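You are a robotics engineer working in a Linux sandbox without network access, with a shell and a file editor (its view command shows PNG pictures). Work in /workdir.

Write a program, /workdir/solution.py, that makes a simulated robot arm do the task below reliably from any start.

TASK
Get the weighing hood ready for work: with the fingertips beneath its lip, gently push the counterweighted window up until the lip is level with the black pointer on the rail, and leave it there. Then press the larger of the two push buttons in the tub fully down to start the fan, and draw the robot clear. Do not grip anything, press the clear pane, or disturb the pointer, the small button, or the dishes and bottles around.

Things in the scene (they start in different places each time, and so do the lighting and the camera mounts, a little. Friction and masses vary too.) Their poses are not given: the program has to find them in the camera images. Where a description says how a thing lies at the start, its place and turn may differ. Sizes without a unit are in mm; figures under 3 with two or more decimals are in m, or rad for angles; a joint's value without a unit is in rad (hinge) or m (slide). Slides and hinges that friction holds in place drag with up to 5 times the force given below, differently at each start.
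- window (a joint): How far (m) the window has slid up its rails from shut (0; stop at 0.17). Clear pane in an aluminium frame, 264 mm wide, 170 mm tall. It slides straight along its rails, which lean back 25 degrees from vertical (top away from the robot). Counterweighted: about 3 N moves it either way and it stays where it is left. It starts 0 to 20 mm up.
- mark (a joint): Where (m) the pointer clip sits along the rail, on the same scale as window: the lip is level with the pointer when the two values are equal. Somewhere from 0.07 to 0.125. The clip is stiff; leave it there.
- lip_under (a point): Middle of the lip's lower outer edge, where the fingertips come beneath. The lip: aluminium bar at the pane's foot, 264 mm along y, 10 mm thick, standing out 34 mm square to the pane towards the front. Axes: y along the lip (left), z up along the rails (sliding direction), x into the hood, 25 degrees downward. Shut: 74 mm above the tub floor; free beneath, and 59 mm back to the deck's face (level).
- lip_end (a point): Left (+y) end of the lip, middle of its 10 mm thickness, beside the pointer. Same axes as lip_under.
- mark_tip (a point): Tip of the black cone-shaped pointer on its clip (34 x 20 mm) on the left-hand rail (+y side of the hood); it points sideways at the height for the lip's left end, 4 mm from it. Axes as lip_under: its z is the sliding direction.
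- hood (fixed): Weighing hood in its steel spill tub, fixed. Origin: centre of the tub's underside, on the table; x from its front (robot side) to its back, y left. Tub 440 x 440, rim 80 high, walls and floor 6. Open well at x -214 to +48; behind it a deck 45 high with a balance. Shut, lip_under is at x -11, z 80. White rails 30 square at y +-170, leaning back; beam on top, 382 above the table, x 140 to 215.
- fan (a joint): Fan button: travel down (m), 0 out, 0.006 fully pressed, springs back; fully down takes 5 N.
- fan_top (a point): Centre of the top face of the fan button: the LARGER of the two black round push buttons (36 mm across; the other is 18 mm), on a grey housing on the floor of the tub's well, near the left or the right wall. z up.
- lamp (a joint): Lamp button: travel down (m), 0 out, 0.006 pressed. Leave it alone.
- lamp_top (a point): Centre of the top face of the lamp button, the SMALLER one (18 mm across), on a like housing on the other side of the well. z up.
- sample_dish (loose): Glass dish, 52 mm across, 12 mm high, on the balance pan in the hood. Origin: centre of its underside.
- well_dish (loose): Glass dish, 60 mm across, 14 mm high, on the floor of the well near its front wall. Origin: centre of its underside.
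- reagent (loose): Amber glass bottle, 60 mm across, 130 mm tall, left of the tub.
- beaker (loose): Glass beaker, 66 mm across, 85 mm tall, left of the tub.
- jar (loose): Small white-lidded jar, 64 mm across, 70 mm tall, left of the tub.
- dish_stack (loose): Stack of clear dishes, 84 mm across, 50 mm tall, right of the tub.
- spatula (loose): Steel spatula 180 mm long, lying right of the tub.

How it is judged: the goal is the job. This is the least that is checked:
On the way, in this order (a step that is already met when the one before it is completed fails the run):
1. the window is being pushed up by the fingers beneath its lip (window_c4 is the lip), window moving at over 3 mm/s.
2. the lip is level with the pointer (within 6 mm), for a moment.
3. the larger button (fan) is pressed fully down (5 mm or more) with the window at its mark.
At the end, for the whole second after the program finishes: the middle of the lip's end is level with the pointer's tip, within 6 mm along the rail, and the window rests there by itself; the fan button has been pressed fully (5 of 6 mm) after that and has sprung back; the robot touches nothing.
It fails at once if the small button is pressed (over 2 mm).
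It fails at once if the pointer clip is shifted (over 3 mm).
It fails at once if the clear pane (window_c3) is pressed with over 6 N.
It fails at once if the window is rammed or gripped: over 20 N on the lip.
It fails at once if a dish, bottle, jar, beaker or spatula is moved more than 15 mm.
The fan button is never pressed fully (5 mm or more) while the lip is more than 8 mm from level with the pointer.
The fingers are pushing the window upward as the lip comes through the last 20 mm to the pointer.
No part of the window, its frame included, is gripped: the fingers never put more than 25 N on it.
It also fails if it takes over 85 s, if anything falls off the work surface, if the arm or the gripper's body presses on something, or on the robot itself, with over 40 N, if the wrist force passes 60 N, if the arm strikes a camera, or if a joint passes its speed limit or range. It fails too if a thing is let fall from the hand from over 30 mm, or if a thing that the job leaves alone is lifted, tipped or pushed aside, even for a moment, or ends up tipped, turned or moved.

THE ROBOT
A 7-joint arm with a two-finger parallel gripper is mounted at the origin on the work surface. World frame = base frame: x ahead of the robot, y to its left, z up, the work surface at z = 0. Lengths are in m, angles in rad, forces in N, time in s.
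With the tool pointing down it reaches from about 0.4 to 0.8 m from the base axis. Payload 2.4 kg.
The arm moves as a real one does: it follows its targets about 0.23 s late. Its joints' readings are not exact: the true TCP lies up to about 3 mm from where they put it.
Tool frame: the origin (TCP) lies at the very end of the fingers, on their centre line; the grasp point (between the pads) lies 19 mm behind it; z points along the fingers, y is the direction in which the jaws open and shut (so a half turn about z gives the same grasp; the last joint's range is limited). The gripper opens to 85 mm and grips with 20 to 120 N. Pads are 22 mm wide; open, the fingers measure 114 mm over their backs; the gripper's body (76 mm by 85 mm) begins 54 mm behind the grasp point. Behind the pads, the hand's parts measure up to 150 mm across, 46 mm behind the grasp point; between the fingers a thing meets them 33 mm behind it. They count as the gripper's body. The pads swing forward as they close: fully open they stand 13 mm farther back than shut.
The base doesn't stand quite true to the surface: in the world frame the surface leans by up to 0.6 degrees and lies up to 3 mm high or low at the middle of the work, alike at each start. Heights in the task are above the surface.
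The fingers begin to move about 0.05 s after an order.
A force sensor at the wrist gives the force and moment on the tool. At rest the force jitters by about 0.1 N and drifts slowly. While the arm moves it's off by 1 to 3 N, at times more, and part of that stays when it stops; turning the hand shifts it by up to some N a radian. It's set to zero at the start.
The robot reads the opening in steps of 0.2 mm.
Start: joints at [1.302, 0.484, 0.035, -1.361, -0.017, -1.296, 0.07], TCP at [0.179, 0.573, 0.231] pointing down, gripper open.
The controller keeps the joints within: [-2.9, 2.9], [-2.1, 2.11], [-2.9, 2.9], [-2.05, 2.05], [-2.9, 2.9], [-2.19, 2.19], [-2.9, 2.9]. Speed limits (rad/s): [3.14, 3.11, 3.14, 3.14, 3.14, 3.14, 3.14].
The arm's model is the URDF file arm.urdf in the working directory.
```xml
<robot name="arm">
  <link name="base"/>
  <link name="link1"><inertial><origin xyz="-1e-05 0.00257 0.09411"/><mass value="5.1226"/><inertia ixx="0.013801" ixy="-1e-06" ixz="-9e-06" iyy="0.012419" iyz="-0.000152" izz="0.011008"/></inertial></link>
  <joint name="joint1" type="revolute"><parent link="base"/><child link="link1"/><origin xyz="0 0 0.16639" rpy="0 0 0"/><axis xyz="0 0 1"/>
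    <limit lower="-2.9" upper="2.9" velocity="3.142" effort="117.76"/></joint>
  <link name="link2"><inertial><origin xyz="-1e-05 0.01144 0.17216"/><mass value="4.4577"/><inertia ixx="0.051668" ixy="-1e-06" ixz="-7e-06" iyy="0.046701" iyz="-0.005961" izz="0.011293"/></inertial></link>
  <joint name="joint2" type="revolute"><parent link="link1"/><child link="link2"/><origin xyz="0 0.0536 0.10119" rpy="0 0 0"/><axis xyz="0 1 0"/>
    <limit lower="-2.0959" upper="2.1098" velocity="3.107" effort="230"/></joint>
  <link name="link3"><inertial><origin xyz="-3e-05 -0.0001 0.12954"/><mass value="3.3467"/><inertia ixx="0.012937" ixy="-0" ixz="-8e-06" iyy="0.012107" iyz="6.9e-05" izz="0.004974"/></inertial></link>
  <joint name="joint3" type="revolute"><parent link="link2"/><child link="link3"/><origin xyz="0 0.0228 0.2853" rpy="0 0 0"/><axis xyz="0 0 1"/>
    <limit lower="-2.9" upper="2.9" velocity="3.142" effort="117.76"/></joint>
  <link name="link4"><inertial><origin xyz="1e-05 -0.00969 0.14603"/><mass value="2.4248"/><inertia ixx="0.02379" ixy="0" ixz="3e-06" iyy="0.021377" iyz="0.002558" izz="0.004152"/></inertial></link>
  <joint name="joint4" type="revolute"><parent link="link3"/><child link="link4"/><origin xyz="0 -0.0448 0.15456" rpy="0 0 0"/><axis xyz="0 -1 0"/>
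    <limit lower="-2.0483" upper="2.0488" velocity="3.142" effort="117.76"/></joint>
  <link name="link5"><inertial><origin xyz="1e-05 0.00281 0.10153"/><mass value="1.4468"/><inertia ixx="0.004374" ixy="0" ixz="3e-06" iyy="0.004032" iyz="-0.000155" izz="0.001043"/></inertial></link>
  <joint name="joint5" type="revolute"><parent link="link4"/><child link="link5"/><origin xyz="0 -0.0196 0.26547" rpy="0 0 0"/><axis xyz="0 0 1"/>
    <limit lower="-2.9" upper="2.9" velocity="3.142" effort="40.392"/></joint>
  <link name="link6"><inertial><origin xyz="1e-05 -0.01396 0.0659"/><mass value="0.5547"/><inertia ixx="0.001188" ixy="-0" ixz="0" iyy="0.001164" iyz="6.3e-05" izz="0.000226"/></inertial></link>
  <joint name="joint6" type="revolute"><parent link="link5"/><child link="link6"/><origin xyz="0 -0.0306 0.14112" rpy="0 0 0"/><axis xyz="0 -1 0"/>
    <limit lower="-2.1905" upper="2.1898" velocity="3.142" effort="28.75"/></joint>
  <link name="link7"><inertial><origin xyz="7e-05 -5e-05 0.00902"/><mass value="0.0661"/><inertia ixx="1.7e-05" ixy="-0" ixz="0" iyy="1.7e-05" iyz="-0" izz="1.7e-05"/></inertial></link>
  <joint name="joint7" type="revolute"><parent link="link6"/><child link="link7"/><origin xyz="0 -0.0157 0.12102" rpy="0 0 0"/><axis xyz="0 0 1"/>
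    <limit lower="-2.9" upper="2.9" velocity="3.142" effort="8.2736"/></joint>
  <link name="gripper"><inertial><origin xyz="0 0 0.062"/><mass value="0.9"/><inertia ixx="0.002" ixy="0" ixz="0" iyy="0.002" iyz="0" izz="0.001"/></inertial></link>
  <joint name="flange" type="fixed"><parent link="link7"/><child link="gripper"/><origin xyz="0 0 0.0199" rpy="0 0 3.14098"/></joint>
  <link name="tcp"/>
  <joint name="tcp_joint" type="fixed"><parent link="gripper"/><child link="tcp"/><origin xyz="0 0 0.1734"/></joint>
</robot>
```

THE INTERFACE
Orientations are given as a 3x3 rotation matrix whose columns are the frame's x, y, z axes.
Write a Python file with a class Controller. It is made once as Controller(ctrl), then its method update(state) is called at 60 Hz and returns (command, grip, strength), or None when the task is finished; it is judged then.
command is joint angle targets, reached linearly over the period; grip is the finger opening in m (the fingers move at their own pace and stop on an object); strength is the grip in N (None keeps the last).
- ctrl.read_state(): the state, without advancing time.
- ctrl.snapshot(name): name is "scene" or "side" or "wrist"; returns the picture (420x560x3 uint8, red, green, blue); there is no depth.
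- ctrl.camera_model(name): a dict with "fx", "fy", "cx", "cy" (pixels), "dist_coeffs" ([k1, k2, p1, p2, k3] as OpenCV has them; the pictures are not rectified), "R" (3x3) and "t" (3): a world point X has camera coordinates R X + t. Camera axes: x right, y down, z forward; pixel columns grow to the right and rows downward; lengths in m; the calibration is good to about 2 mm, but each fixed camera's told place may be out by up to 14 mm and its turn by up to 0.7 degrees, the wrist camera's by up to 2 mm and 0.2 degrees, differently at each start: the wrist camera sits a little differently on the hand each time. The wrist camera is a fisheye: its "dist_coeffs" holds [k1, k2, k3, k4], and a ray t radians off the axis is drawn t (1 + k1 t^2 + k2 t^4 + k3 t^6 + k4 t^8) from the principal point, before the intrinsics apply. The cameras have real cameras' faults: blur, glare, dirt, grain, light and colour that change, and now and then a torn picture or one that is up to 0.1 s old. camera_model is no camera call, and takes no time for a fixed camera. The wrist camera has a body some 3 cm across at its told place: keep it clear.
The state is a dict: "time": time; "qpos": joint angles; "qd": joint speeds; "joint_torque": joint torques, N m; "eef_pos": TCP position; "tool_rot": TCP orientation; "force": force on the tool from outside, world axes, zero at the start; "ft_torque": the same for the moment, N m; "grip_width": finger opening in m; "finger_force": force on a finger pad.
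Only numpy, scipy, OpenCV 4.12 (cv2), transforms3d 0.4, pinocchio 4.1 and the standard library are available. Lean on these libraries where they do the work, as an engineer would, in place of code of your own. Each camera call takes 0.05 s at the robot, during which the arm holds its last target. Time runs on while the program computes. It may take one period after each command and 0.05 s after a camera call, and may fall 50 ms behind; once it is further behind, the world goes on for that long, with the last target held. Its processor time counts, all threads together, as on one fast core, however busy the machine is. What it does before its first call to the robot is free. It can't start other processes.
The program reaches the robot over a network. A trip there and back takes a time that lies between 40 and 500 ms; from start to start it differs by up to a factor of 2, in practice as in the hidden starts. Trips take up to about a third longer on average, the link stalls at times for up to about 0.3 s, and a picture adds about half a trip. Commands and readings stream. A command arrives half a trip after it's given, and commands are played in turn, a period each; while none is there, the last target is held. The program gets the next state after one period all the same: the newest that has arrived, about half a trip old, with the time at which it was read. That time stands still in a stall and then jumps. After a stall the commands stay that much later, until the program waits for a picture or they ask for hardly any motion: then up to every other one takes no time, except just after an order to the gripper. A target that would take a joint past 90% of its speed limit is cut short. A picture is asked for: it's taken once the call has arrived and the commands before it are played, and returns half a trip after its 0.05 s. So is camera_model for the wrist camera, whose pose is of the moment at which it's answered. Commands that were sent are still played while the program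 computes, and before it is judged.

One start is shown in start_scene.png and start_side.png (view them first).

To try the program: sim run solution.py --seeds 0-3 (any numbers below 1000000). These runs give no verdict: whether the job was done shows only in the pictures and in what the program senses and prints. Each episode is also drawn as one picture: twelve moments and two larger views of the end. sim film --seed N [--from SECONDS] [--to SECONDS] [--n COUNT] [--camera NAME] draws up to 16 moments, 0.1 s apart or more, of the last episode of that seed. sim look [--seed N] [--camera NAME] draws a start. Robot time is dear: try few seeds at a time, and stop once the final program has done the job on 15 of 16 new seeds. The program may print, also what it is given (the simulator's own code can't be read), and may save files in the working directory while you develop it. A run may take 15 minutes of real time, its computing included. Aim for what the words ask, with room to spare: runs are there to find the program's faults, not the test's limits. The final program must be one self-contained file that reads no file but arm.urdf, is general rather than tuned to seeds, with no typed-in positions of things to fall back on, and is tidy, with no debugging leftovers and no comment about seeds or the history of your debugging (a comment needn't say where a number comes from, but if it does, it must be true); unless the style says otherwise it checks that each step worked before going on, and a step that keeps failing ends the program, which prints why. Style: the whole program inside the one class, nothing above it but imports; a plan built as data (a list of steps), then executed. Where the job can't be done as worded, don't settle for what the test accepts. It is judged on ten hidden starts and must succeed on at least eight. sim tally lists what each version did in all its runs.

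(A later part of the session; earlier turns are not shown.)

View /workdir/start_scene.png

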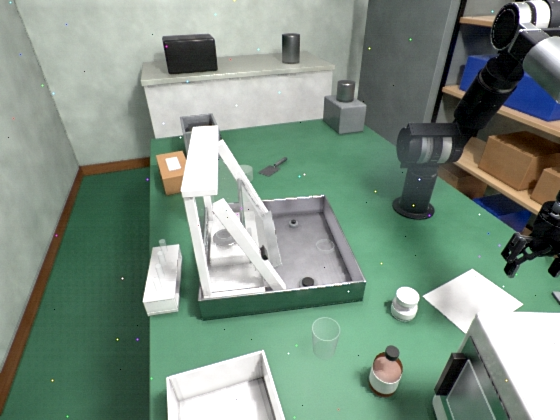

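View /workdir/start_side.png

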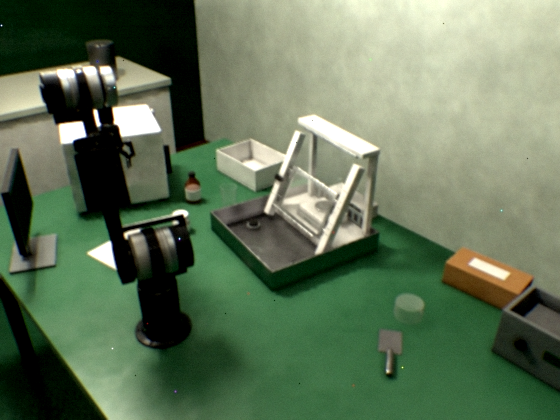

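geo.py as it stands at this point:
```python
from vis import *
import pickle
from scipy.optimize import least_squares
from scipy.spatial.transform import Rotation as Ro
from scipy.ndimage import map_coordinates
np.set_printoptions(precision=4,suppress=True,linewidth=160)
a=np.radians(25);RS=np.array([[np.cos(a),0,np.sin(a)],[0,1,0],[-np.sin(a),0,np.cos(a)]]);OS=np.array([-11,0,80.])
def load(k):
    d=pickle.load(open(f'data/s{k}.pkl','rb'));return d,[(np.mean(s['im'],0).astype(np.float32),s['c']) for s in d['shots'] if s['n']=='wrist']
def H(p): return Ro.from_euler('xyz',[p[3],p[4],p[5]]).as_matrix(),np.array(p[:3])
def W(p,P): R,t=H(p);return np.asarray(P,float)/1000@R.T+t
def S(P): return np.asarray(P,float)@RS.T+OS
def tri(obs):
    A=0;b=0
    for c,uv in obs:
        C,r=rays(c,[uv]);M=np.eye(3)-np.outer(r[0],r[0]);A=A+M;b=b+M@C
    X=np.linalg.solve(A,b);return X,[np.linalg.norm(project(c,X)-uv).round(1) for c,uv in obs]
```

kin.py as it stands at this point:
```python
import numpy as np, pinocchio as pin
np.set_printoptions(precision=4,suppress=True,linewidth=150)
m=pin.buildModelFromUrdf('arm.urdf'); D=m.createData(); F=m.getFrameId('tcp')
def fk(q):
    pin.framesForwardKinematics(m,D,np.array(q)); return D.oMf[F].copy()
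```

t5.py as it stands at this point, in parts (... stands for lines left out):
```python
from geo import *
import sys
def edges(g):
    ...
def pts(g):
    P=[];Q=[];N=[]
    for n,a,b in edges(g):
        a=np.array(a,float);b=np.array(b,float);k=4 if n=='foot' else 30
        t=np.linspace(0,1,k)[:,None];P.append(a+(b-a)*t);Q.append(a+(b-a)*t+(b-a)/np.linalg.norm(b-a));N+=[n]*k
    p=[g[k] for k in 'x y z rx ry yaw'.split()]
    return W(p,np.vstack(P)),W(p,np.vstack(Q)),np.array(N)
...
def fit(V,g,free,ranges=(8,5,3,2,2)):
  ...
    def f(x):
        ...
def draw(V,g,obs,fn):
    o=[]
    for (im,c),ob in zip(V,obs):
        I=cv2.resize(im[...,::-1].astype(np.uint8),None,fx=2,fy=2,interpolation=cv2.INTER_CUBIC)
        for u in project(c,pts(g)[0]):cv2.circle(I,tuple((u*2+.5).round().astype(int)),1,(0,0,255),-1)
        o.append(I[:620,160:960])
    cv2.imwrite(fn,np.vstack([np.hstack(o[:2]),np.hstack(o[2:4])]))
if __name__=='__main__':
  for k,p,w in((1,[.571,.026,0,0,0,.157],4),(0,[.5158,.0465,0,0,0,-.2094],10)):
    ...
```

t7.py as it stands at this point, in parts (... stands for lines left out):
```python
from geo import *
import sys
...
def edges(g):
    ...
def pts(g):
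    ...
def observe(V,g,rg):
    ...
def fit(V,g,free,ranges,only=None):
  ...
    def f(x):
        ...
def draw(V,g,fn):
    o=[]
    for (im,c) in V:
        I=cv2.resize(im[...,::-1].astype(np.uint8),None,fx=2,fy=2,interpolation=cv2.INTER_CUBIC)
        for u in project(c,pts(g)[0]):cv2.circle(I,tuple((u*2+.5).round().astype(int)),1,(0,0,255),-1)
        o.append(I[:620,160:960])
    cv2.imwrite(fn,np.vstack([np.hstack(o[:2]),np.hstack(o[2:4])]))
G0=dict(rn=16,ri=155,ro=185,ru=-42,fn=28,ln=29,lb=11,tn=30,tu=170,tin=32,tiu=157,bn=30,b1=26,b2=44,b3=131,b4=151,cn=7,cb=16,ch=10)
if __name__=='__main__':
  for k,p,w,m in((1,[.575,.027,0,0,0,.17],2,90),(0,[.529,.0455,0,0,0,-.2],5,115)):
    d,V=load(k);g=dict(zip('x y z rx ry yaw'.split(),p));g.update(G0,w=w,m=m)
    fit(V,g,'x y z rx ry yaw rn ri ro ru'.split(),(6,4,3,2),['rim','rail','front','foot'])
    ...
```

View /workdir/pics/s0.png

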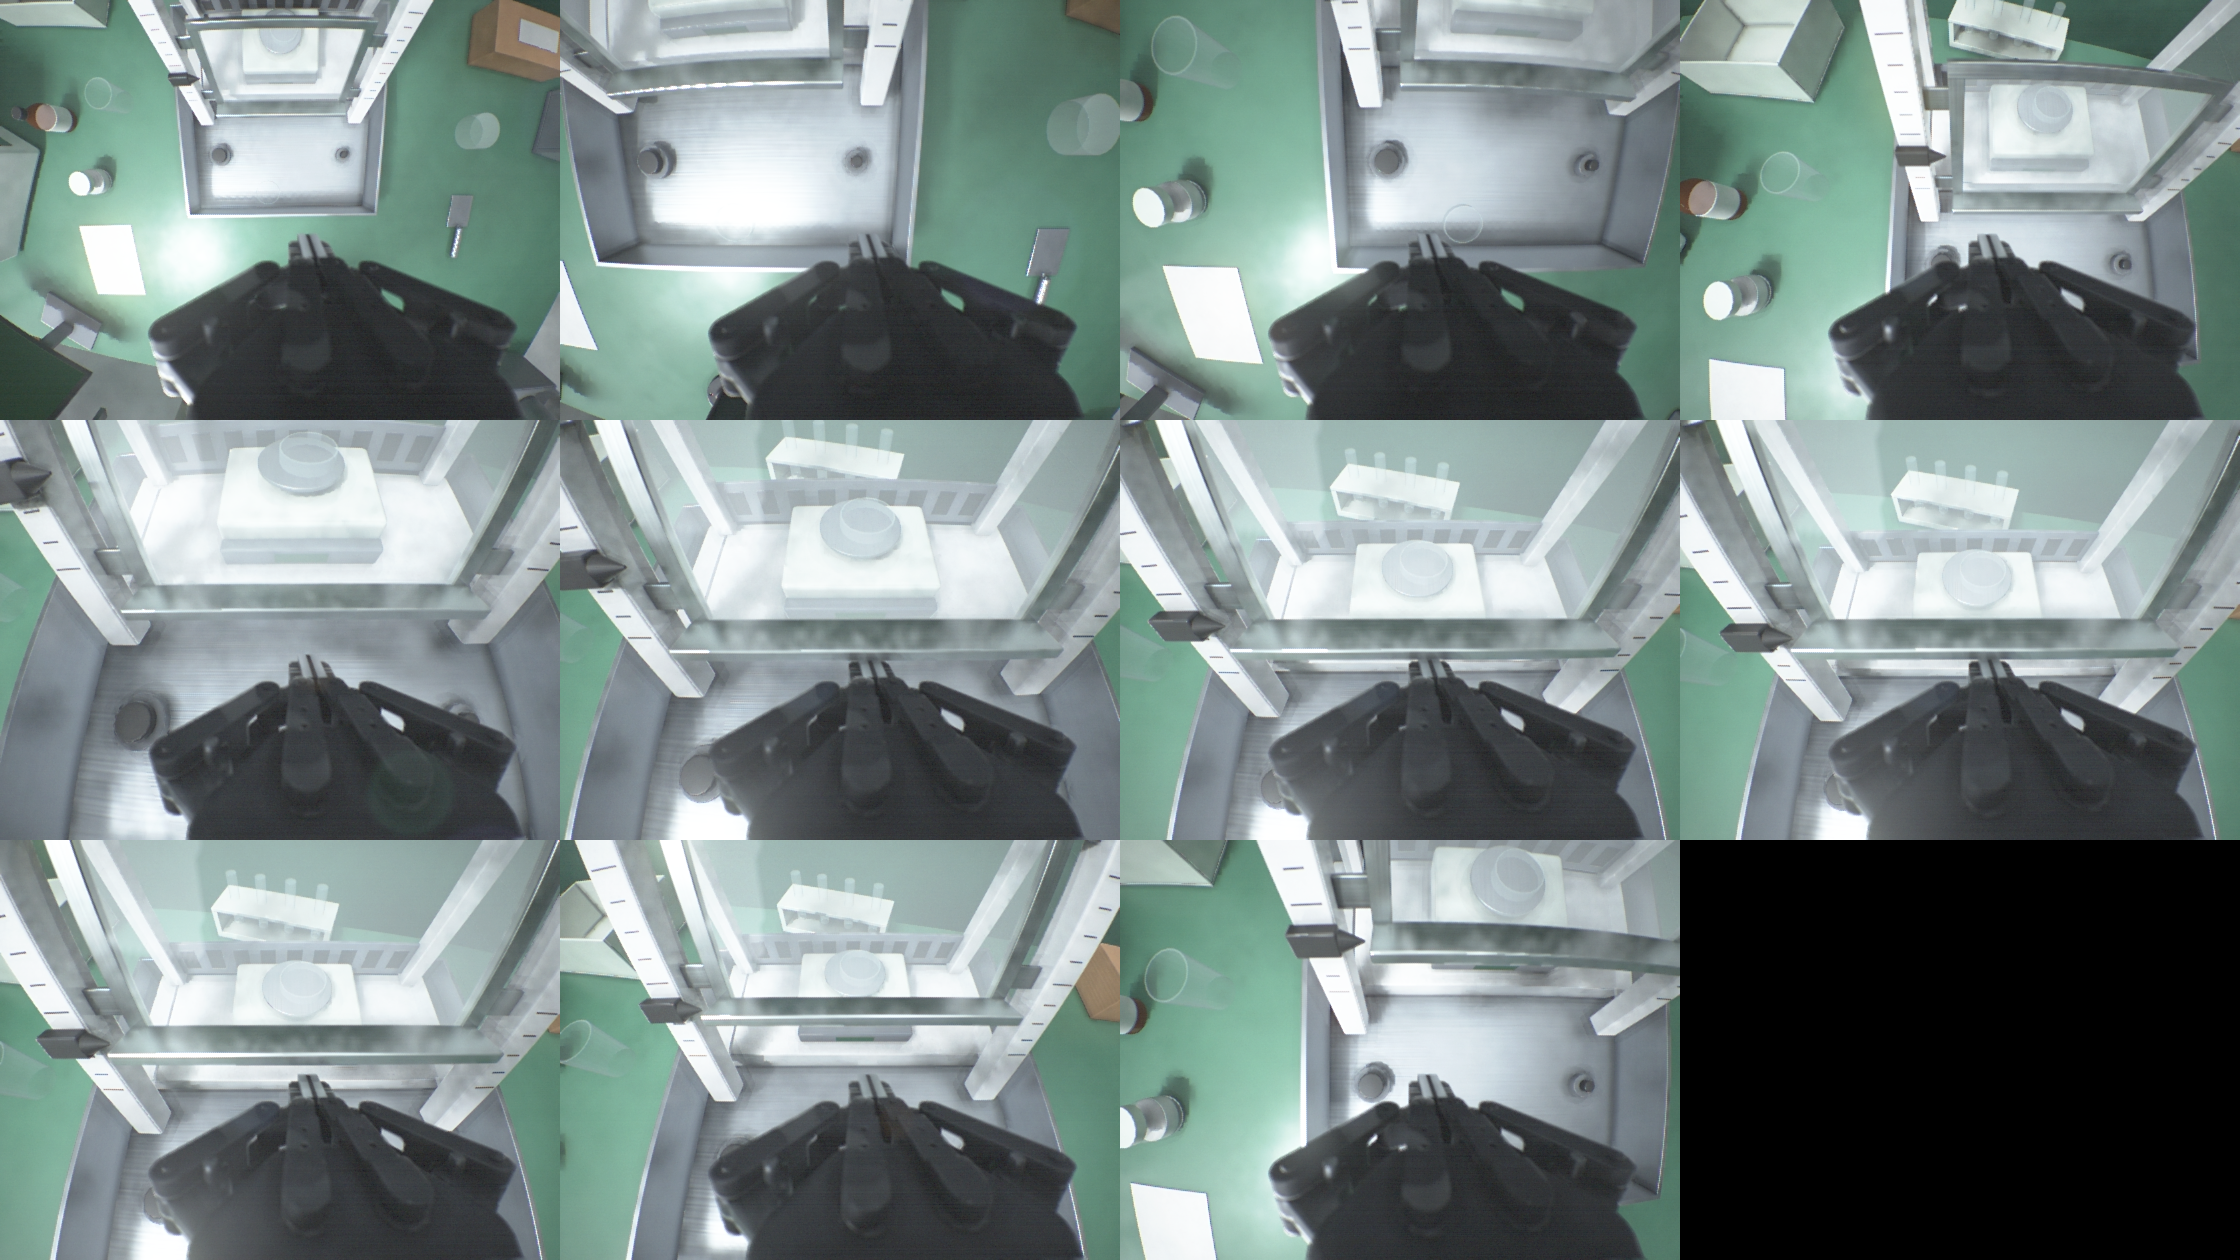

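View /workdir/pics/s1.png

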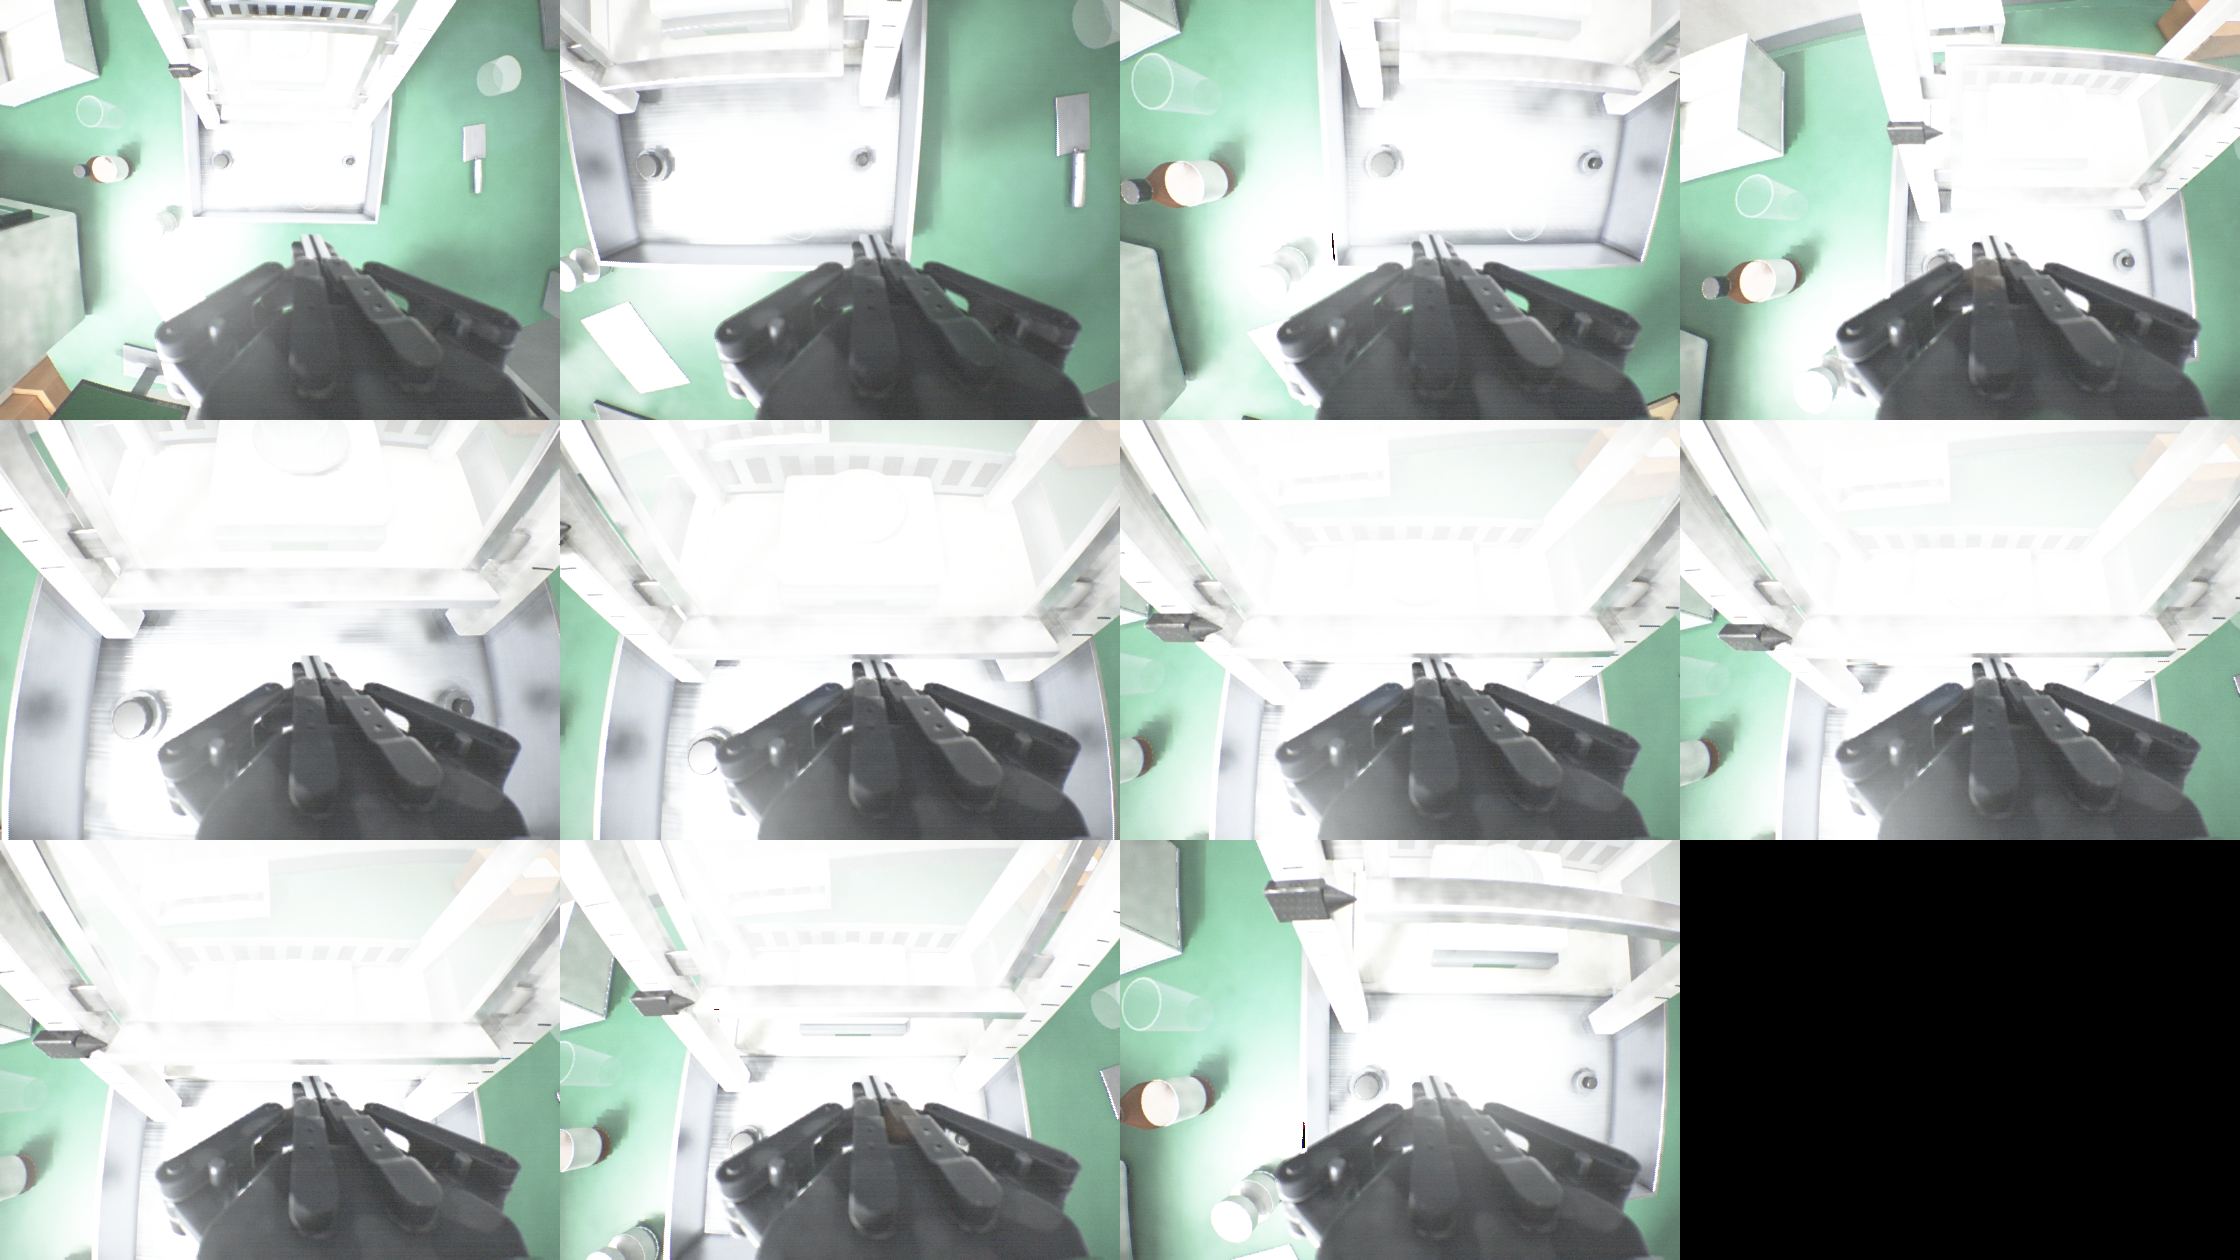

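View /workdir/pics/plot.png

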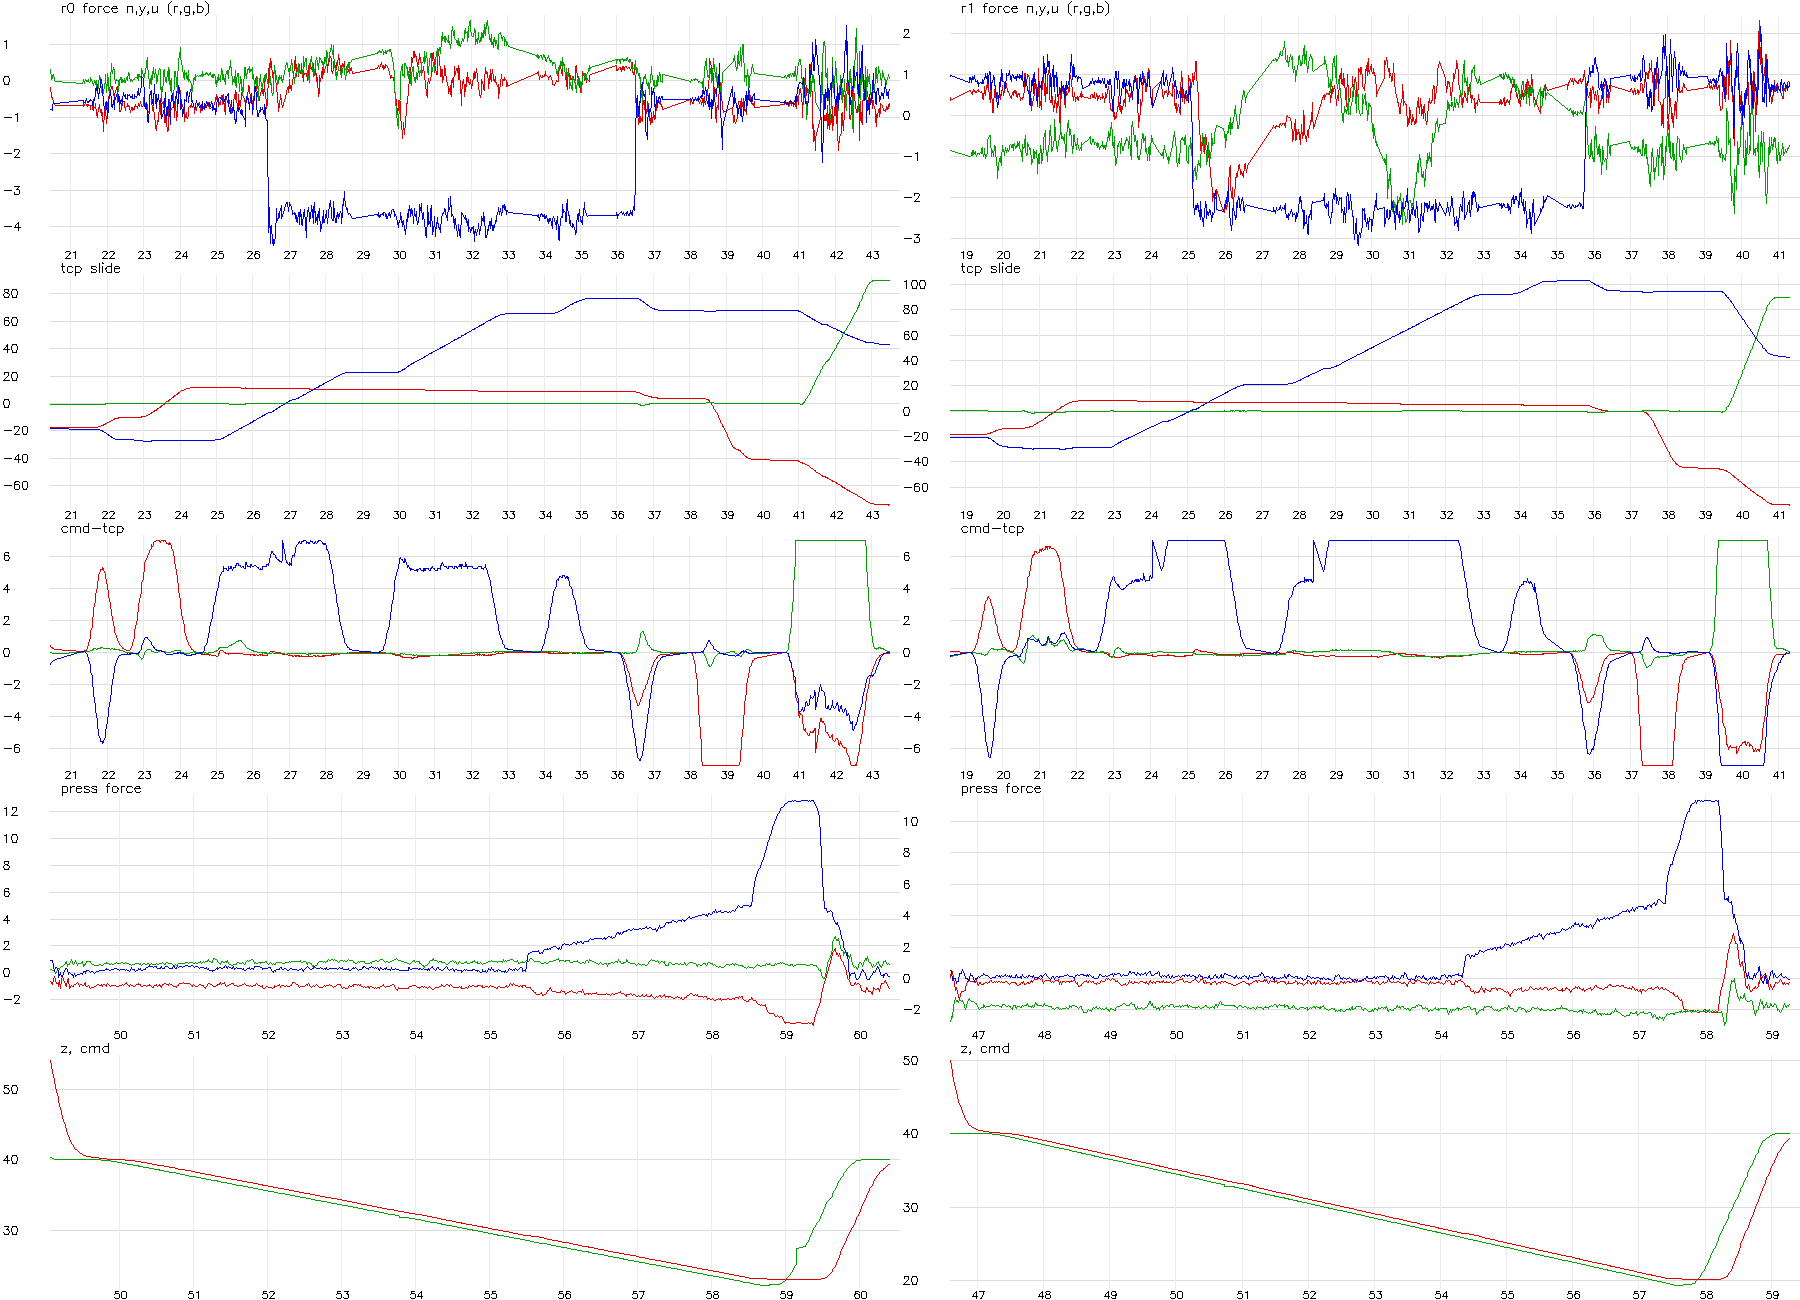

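```bash
cd /workdir && python3 -c "
import pickle,cv2,numpy as np
o=[]
for k in (0,1):
    d=pickle.load(open(f'data/r{k}.pkl','rb'));w=[s['view']['picture'] for s in d['shots'][2:]]
    f=lambda i,x,y:cv2.resize((255*(w[i]/255)**(3 if k else 1)).astype(np.uint8)[y:y+110,x:x+120,::-1],None,fx=4,fy=4,interpolation=cv2.INTER_CUBIC)
    o.append(np.hstack([f(7,30,160),f(7,255,180),f(9,70,110),f(10,160,45-25*k)]))
cv2.imwrite('pics/a.png',np.vstack(o))
"
```

View /workdir/pics/a.png

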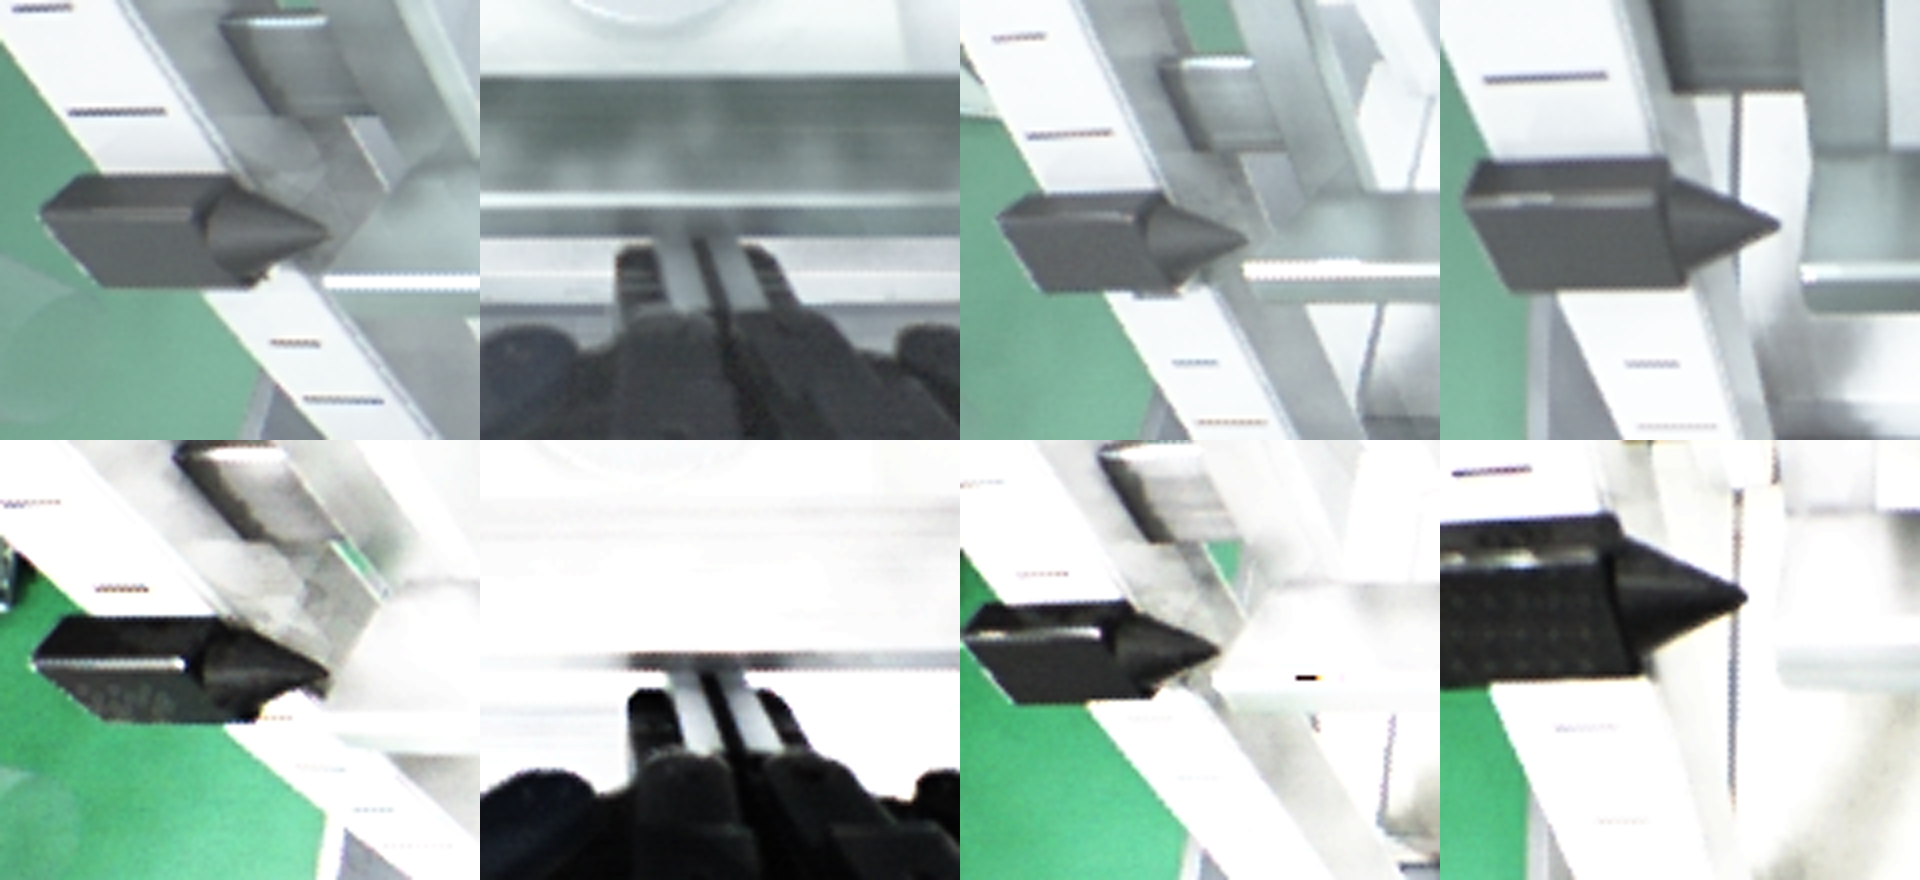

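```bash
cd /workdir && cat > ba.py <<'E'
from geo import *
from kin import fk
import pinocchio as pin,sys
U=RS[:,2];Y=np.array([0,1,0.])
def edges(g,w,cam):
    E=[];m=g['m']+5
    for s in(1,-1):
        E.append(('rim',[-215,s*220,80],[-40,s*220,80],-s*Y,20))
        E.append(('raili',S([g['rn'],s*g['ri'],g['ru']]),S([g['rn'],s*g['ri'],250]),s*Y,25))
        E.append(('railo',S([g['rn'],s*g['ro'],g['ru']]),S([g['rn'],s*g['ro'],250]),-s*Y,25))
        E.append(('foot',S([g['rn'],s*160,g['ru']]),S([g['rn'],s*180,g['ru']]),U,5))
        E.append(('lend',S([0,s*132,w+2]),S([0,s*132,w+8]),None,3))
        E.append(('lend',S([3,s*132,w+10]),S([24,s*132,w+10]),None,6))
        E.append(('fo',S([g['fn'],s*132,w+14]),S([g['fn'],s*132,w+165]),None,15))
        for k in ('b1','b2','b3','b4'):E.append((k,S([g['fn'],s*137,w+g[k]]),S([g['fn'],s*149,w+g[k]]),None,3))
    E.append(('front',[-220,-215,80],[-220,215,80],np.array([1,0,0]),30))
    E.append(('lip',S([0,-128,w]),S([0,128,w]),None,30))
    E.append(('lipu',S([0,-128,w+g['lu']]),S([0,128,w+g['lu']]),None,30))
    E.append(('lipback',S([g['ln'],-110,w+10]),S([g['ln'],110,w+10]),None,30))
    E.append(('top',S([g['fn'],-130,w+g['tu']]),S([g['fn'],130,w+g['tu']]),None,20))
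    E.append(('topi',S([g['fn'],-115,w+g['tiu']]),S([g['fn'],115,w+g['tiu']]),None,20))
    E.append(('cl',S([g['cn'],162,m-g['ch']]),S([g['cn'],182,m-g['ch']]),-U,8))
    E.append(('cu',S([g['rn'],162,m+g['ch']]),S([g['rn'],180,m+g['ch']]),U,8))
    tip=np.array([g['pn'],g['py'],m]);v=(cam-OS)@RS-tip;k=g['pr']
    ph=np.arctan2(v[2],v[0]);d=np.arccos(np.clip(k*v[1]/np.hypot(v[0],v[2]),-1,1))
    for s in(1,-1):
        r=np.array([np.cos(ph+s*d),0,np.sin(ph+s*d)]);e=Y+k*r
        E.append(('cone',S(tip+3*e),S(tip+13*e),RS@r,8))
    return E
def cam(g,v):
    c=dict(v['view']);c['t']=c['t']-np.array([g['mx'],g['my'],g['mz']])/1000;return c
def pts(g,v):
    p=[g[k] for k in 'x y z rx ry yaw'.split()];R,t=H(p);c=cam(g,v);C=(-c['R'].T@c['t']-t)@R*1000
    P=[];Q=[];N=[];B=[]
    for n,a,b,br,k in edges(g,g[v['w']],C):
        a=np.array(a,float);b=np.array(b,float)
        t=np.linspace(0,1,k)[:,None];P.append(a+(b-a)*t);Q.append(P[-1]+(b-a)/np.linalg.norm(b-a));N+=[n]*k;B.append(P[-1]+(0 if br is None else br))
    return c,W(p,np.vstack(P)),W(p,np.vstack(Q)),np.array(N),W(p,np.vstack(B))
def observe(v,g,rg):
    c,P,Q,N,B=pts(g,v);im=c['picture'].astype(np.float32)
    uv=project(c,P);t=project(c,Q)-uv;t/=np.linalg.norm(t,axis=1)[:,None]+1e-9;n=np.c_[-t[:,1],t[:,0]]
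    pol=np.sign(((project(c,B)-uv)*n).sum(1))
    ok=map_coordinates(c['hidden'],[uv[:,1],uv[:,0]],order=0,cval=1)==0
    s=np.arange(-rg-.75,rg+.76,.25)
    G=(uv[:,None,None]+s[None,:,None,None]*n[:,None,None]+np.arange(-1,2)[None,None,:,None]*t[:,None,None])
    pr=map_coordinates(im[...,0],[G[...,1],G[...,0]],order=1).mean(2)
    gr=pr[:,6:]-pr[:,:-6];gr=np.where(pol[:,None]==0,abs(gr),gr*pol[:,None]);j=gr.argmax(1);ok&=(gr.max(1)>8)&(j>0)&(j<gr.shape[1]-1)
    return ok,uv+s[3:-3][j][:,None]*n,n,N
def fit(V,g,free,ranges,only=None):
  for rg in ranges:
    obs=[observe(v,g,rg) for v in V]
    if only:obs=[(ok&np.isin(N,only),m,n,N) for ok,m,n,N in obs]
    def f(x):
        h=dict(g);h.update(zip(free,x));o=[]
        for v,(ok,m,n,N) in zip(V,obs):
            if ok.any():c,P=pts(h,v)[:2];o.append(((project(c,P[ok])-m[ok])*n[ok]).sum(1))
        return np.concatenate(o)
    r=least_squares(f,[g[k] for k in free],loss='soft_l1',f_scale=rg/6,x_scale='jac',max_nfev=8);g.update(zip(free,r.x))
  NN=np.concatenate([o[3][o[0]] for o in obs])
  print({k:round(float(g[k]),4 if abs(g[k])<1 else 1) for k in free});print({str(n):(int((NN==n).sum()),round(float(np.median(abs(r.fun[NN==n]))),2)) for n in sorted(set(NN))})
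def draw(V,g,fn):
    o=[]
    for v in V:
        c,P=pts(g,v)[:2];I=cv2.resize(c['picture'][...,::-1],None,fx=3,fy=3,interpolation=cv2.INTER_CUBIC)
        for u in project(c,P):cv2.circle(I,tuple((u*3+1).round().astype(int)),1,(0,0,255),-1)
        o.append(I[100:850,:1000])
    cv2.imwrite(fn,np.vstack([np.hstack(o[:2]),np.hstack(o[2:4])]))
G0=dict(rn=19,ri=155,ro=185,ru=-43,fn=29,ln=31,lu=10,tu=170,tiu=158,b1=27,b2=47,b3=133,b4=153,cn=7,ch=10,pn=13,py=136,pr=.5,mx=0,my=0,mz=0)
if __name__=='__main__':
    k=int(sys.argv[1]);d=pickle.load(open(f'data/r{k}.pkl','rb'));V=d['shots'][2:]
    for v,w in zip(V,'00000123333'):v['w']='w'+w
    h=V[4]['hood'];g=dict(zip('x y z rx ry yaw'.split(),list(h[:3,3])+list(pin.rpy.matrixToRpy(h[:3,:3]))));m=d['end']['mark']*1000
    g.update(G0,m=m,w0=7,w1=40,w2=m-12,w3=m-1)
    pose='x y z rx ry yaw mx my mz'.split();st=['rim','raili','railo','front','foot']
    fit(V,g,pose+'rn ri ro ru'.split(),(5,3,2),st)
    fit(V,g,'w0 w1 w2 w3'.split(),(7,5,3),['lipback','b1','b2','top','topi']);fit(V,g,'m pn py pr cn ch'.split(),(7,5,3,2),['cone','cl','cu'])
    fit(V,g,list(g),(4,3,2,2));draw([V[i] for i in(3,4,7,10)],g,'pics/a.png')
    for v in V[5:8]:
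        print('lip in tool',fk(v['q']).actInv(W([g[k] for k in pose[:6]],S([0,0,g[v['w']]])))*1000)
E
python3 ba.py 1; python3 ba.py 0
```

View /workdir/pics/a.png

```text
{'x': 0.5265, 'y': 0.1057, 'z': 0.012, 'rx': 0.0206, 'ry': -0.0109, 'yaw': -0.1919, 'mx': -57.4, 'my': 5.1, 'mz': -8.8, 'rn': 19.8, 'ri': 152.3, 'ro': 183.4, 'ru': -39.2}
{'foot': (60, 0.29), 'front': (29, 0.62), 'raili': (73, 0.93), 'railo': (275, 0.67), 'rim': (153, 0.47)}
{'w0': 7.0, 'w1': 34.4, 'w2': 104.2, 'w3': 118.4}
{'b1': (33, 1.5), 'b2': (29, 1.37), 'lipback': (58, 0.47), 'top': (19, 0.93), 'topi': (1, 2.98)}
{'m': 119.4, 'pn': 14.4, 'py': 136.6, 'pr': 0.3712, 'cn': 9.4, 'ch': 8.8}
{'cl': (53, 0.23), 'cone': (109, 0.34), 'cu': (56, 0.45)}
{'x': 0.5333, 'y': 0.1154, 'z': 0.0117, 'rx': 0.0205, 'ry': -0.0125, 'yaw': -0.1932, 'rn': 18.2, 'ri': 152.2, 'ro': 183.3, 'ru': -40.2, 'fn': 27.8, 'ln': 29.2, 'lu': 7.3, 'tu': 168.0, 'tiu': 34877.3, 'b1': 22.8, 'b2': 45.7, 'b3': -53040.9, 'b4': 138.1, 'cn': 7.6, 'ch': 8.6, 'pn': 12.8, 'py': 136.3, 'pr': 0.3807, 'mx': -67.9, 'my': 2.3, 'mz': -8.0, 'm': 118.9, 'w0': 8.3, 'w1': 36.6, 'w2': 104.0, 'w3': 117.7}
{'b1': (31, 0.67), 'b2': (26, 0.95), 'b4': (7, 0.43), 'cl': (56, 0.27), 'cone': (109, 0.47), 'cu': (56, 0.28), 'fo': (109, 0.73), 'foot': (60, 0.38), 'front': (29, 0.8), 'lend': (74, 0.65), 'lip': (99, 0.44), 'lipback': (57, 0.29), 'lipu': (80, 0.42), 'raili': (72, 0.9), 'railo': (273, 0.71), 'rim': (147, 0.5), 'top': (14, 0.44)}
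lip in tool [ 10.9353 -68.192  -23.0307]
lip in tool [  9.0787 -67.8929 -20.0096]
lip in tool [ 11.5841 -67.9164 -21.5919]
{'x': 0.5617, 'y': 0.0759, 'z': 0.0101, 'rx': 0.0102, 'ry': -0.0136, 'yaw': 0.1785, 'mx': -48.6, 'my': 2.4, 'mz': -8.4, 'rn': 16.2, 'ri': 152.5, 'ro': 182.3, 'ru': -39.3}
{'foot': (83, 0.29), 'front': (49, 0.25), 'raili': (255, 0.69), 'railo': (258, 0.36), 'rim': (197, 0.45)}
{'w0': 7.0, 'w1': 34.8, 'w2': 76.8, 'w3': 87.9}
{'b1': (12, 1.09), 'b2': (30, 0.97), 'lipback': (310, 0.21), 'top': (34, 2.24), 'topi': (21, 1.25)}
{'m': 93.4, 'pn': 9.4, 'py': 133.8, 'pr': 0.3838, 'cn': 3.8, 'ch': 8.5}
{'cl': (55, 0.6), 'cone': (126, 0.22), 'cu': (61, 0.42)}
{'x': 0.5817, 'y': -0.0328, 'z': 0.0083, 'rx': 0.0128, 'ry': -0.0156, 'yaw': 0.1797, 'rn': 17.4, 'ri': 152.8, 'ro': 182.6, 'ru': -39.5, 'fn': 28.6, 'ln': 31.2, 'lu': 7.9, 'tu': 170.6, 'tiu': 154.9, 'b1': 21.3, 'b2': 45.6, 'b3': 129.2, 'b4': 148.9, 'cn': 5.7, 'ch': 8.7, 'pn': 11.2, 'py': 134.5, 'pr': 0.3808, 'mx': 61.7, 'my': 1.1, 'mz': -6.9, 'm': 93.4, 'w0': 7.7, 'w1': 35.9, 'w2': 77.9, 'w3': 88.9}
{'b1': (46, 0.41), 'b2': (32, 1.03), 'b3': (11, 1.32), 'b4': (10, 0.61), 'cl': (64, 0.5), 'cone': (135, 0.23), 'cu': (59, 0.27), 'fo': (145, 0.94), 'foot': (83, 0.49), 'front': (44, 0.75), 'lend': (121, 0.97), 'lip': (229, 0.5), 'lipback': (308, 0.26), 'lipu': (287, 0.51), 'raili': (245, 0.71), 'railo': (257, 0.56), 'rim': (196, 0.41), 'top': (27, 0.64), 'topi': (27, 0.22)}
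lip in tool [ 11.5221  61.9199 -22.112 ]
lip in tool [ 11.5732  61.9209 -20.7268]
lip in tool [ 11.5083  62.0235 -20.356 ]
```

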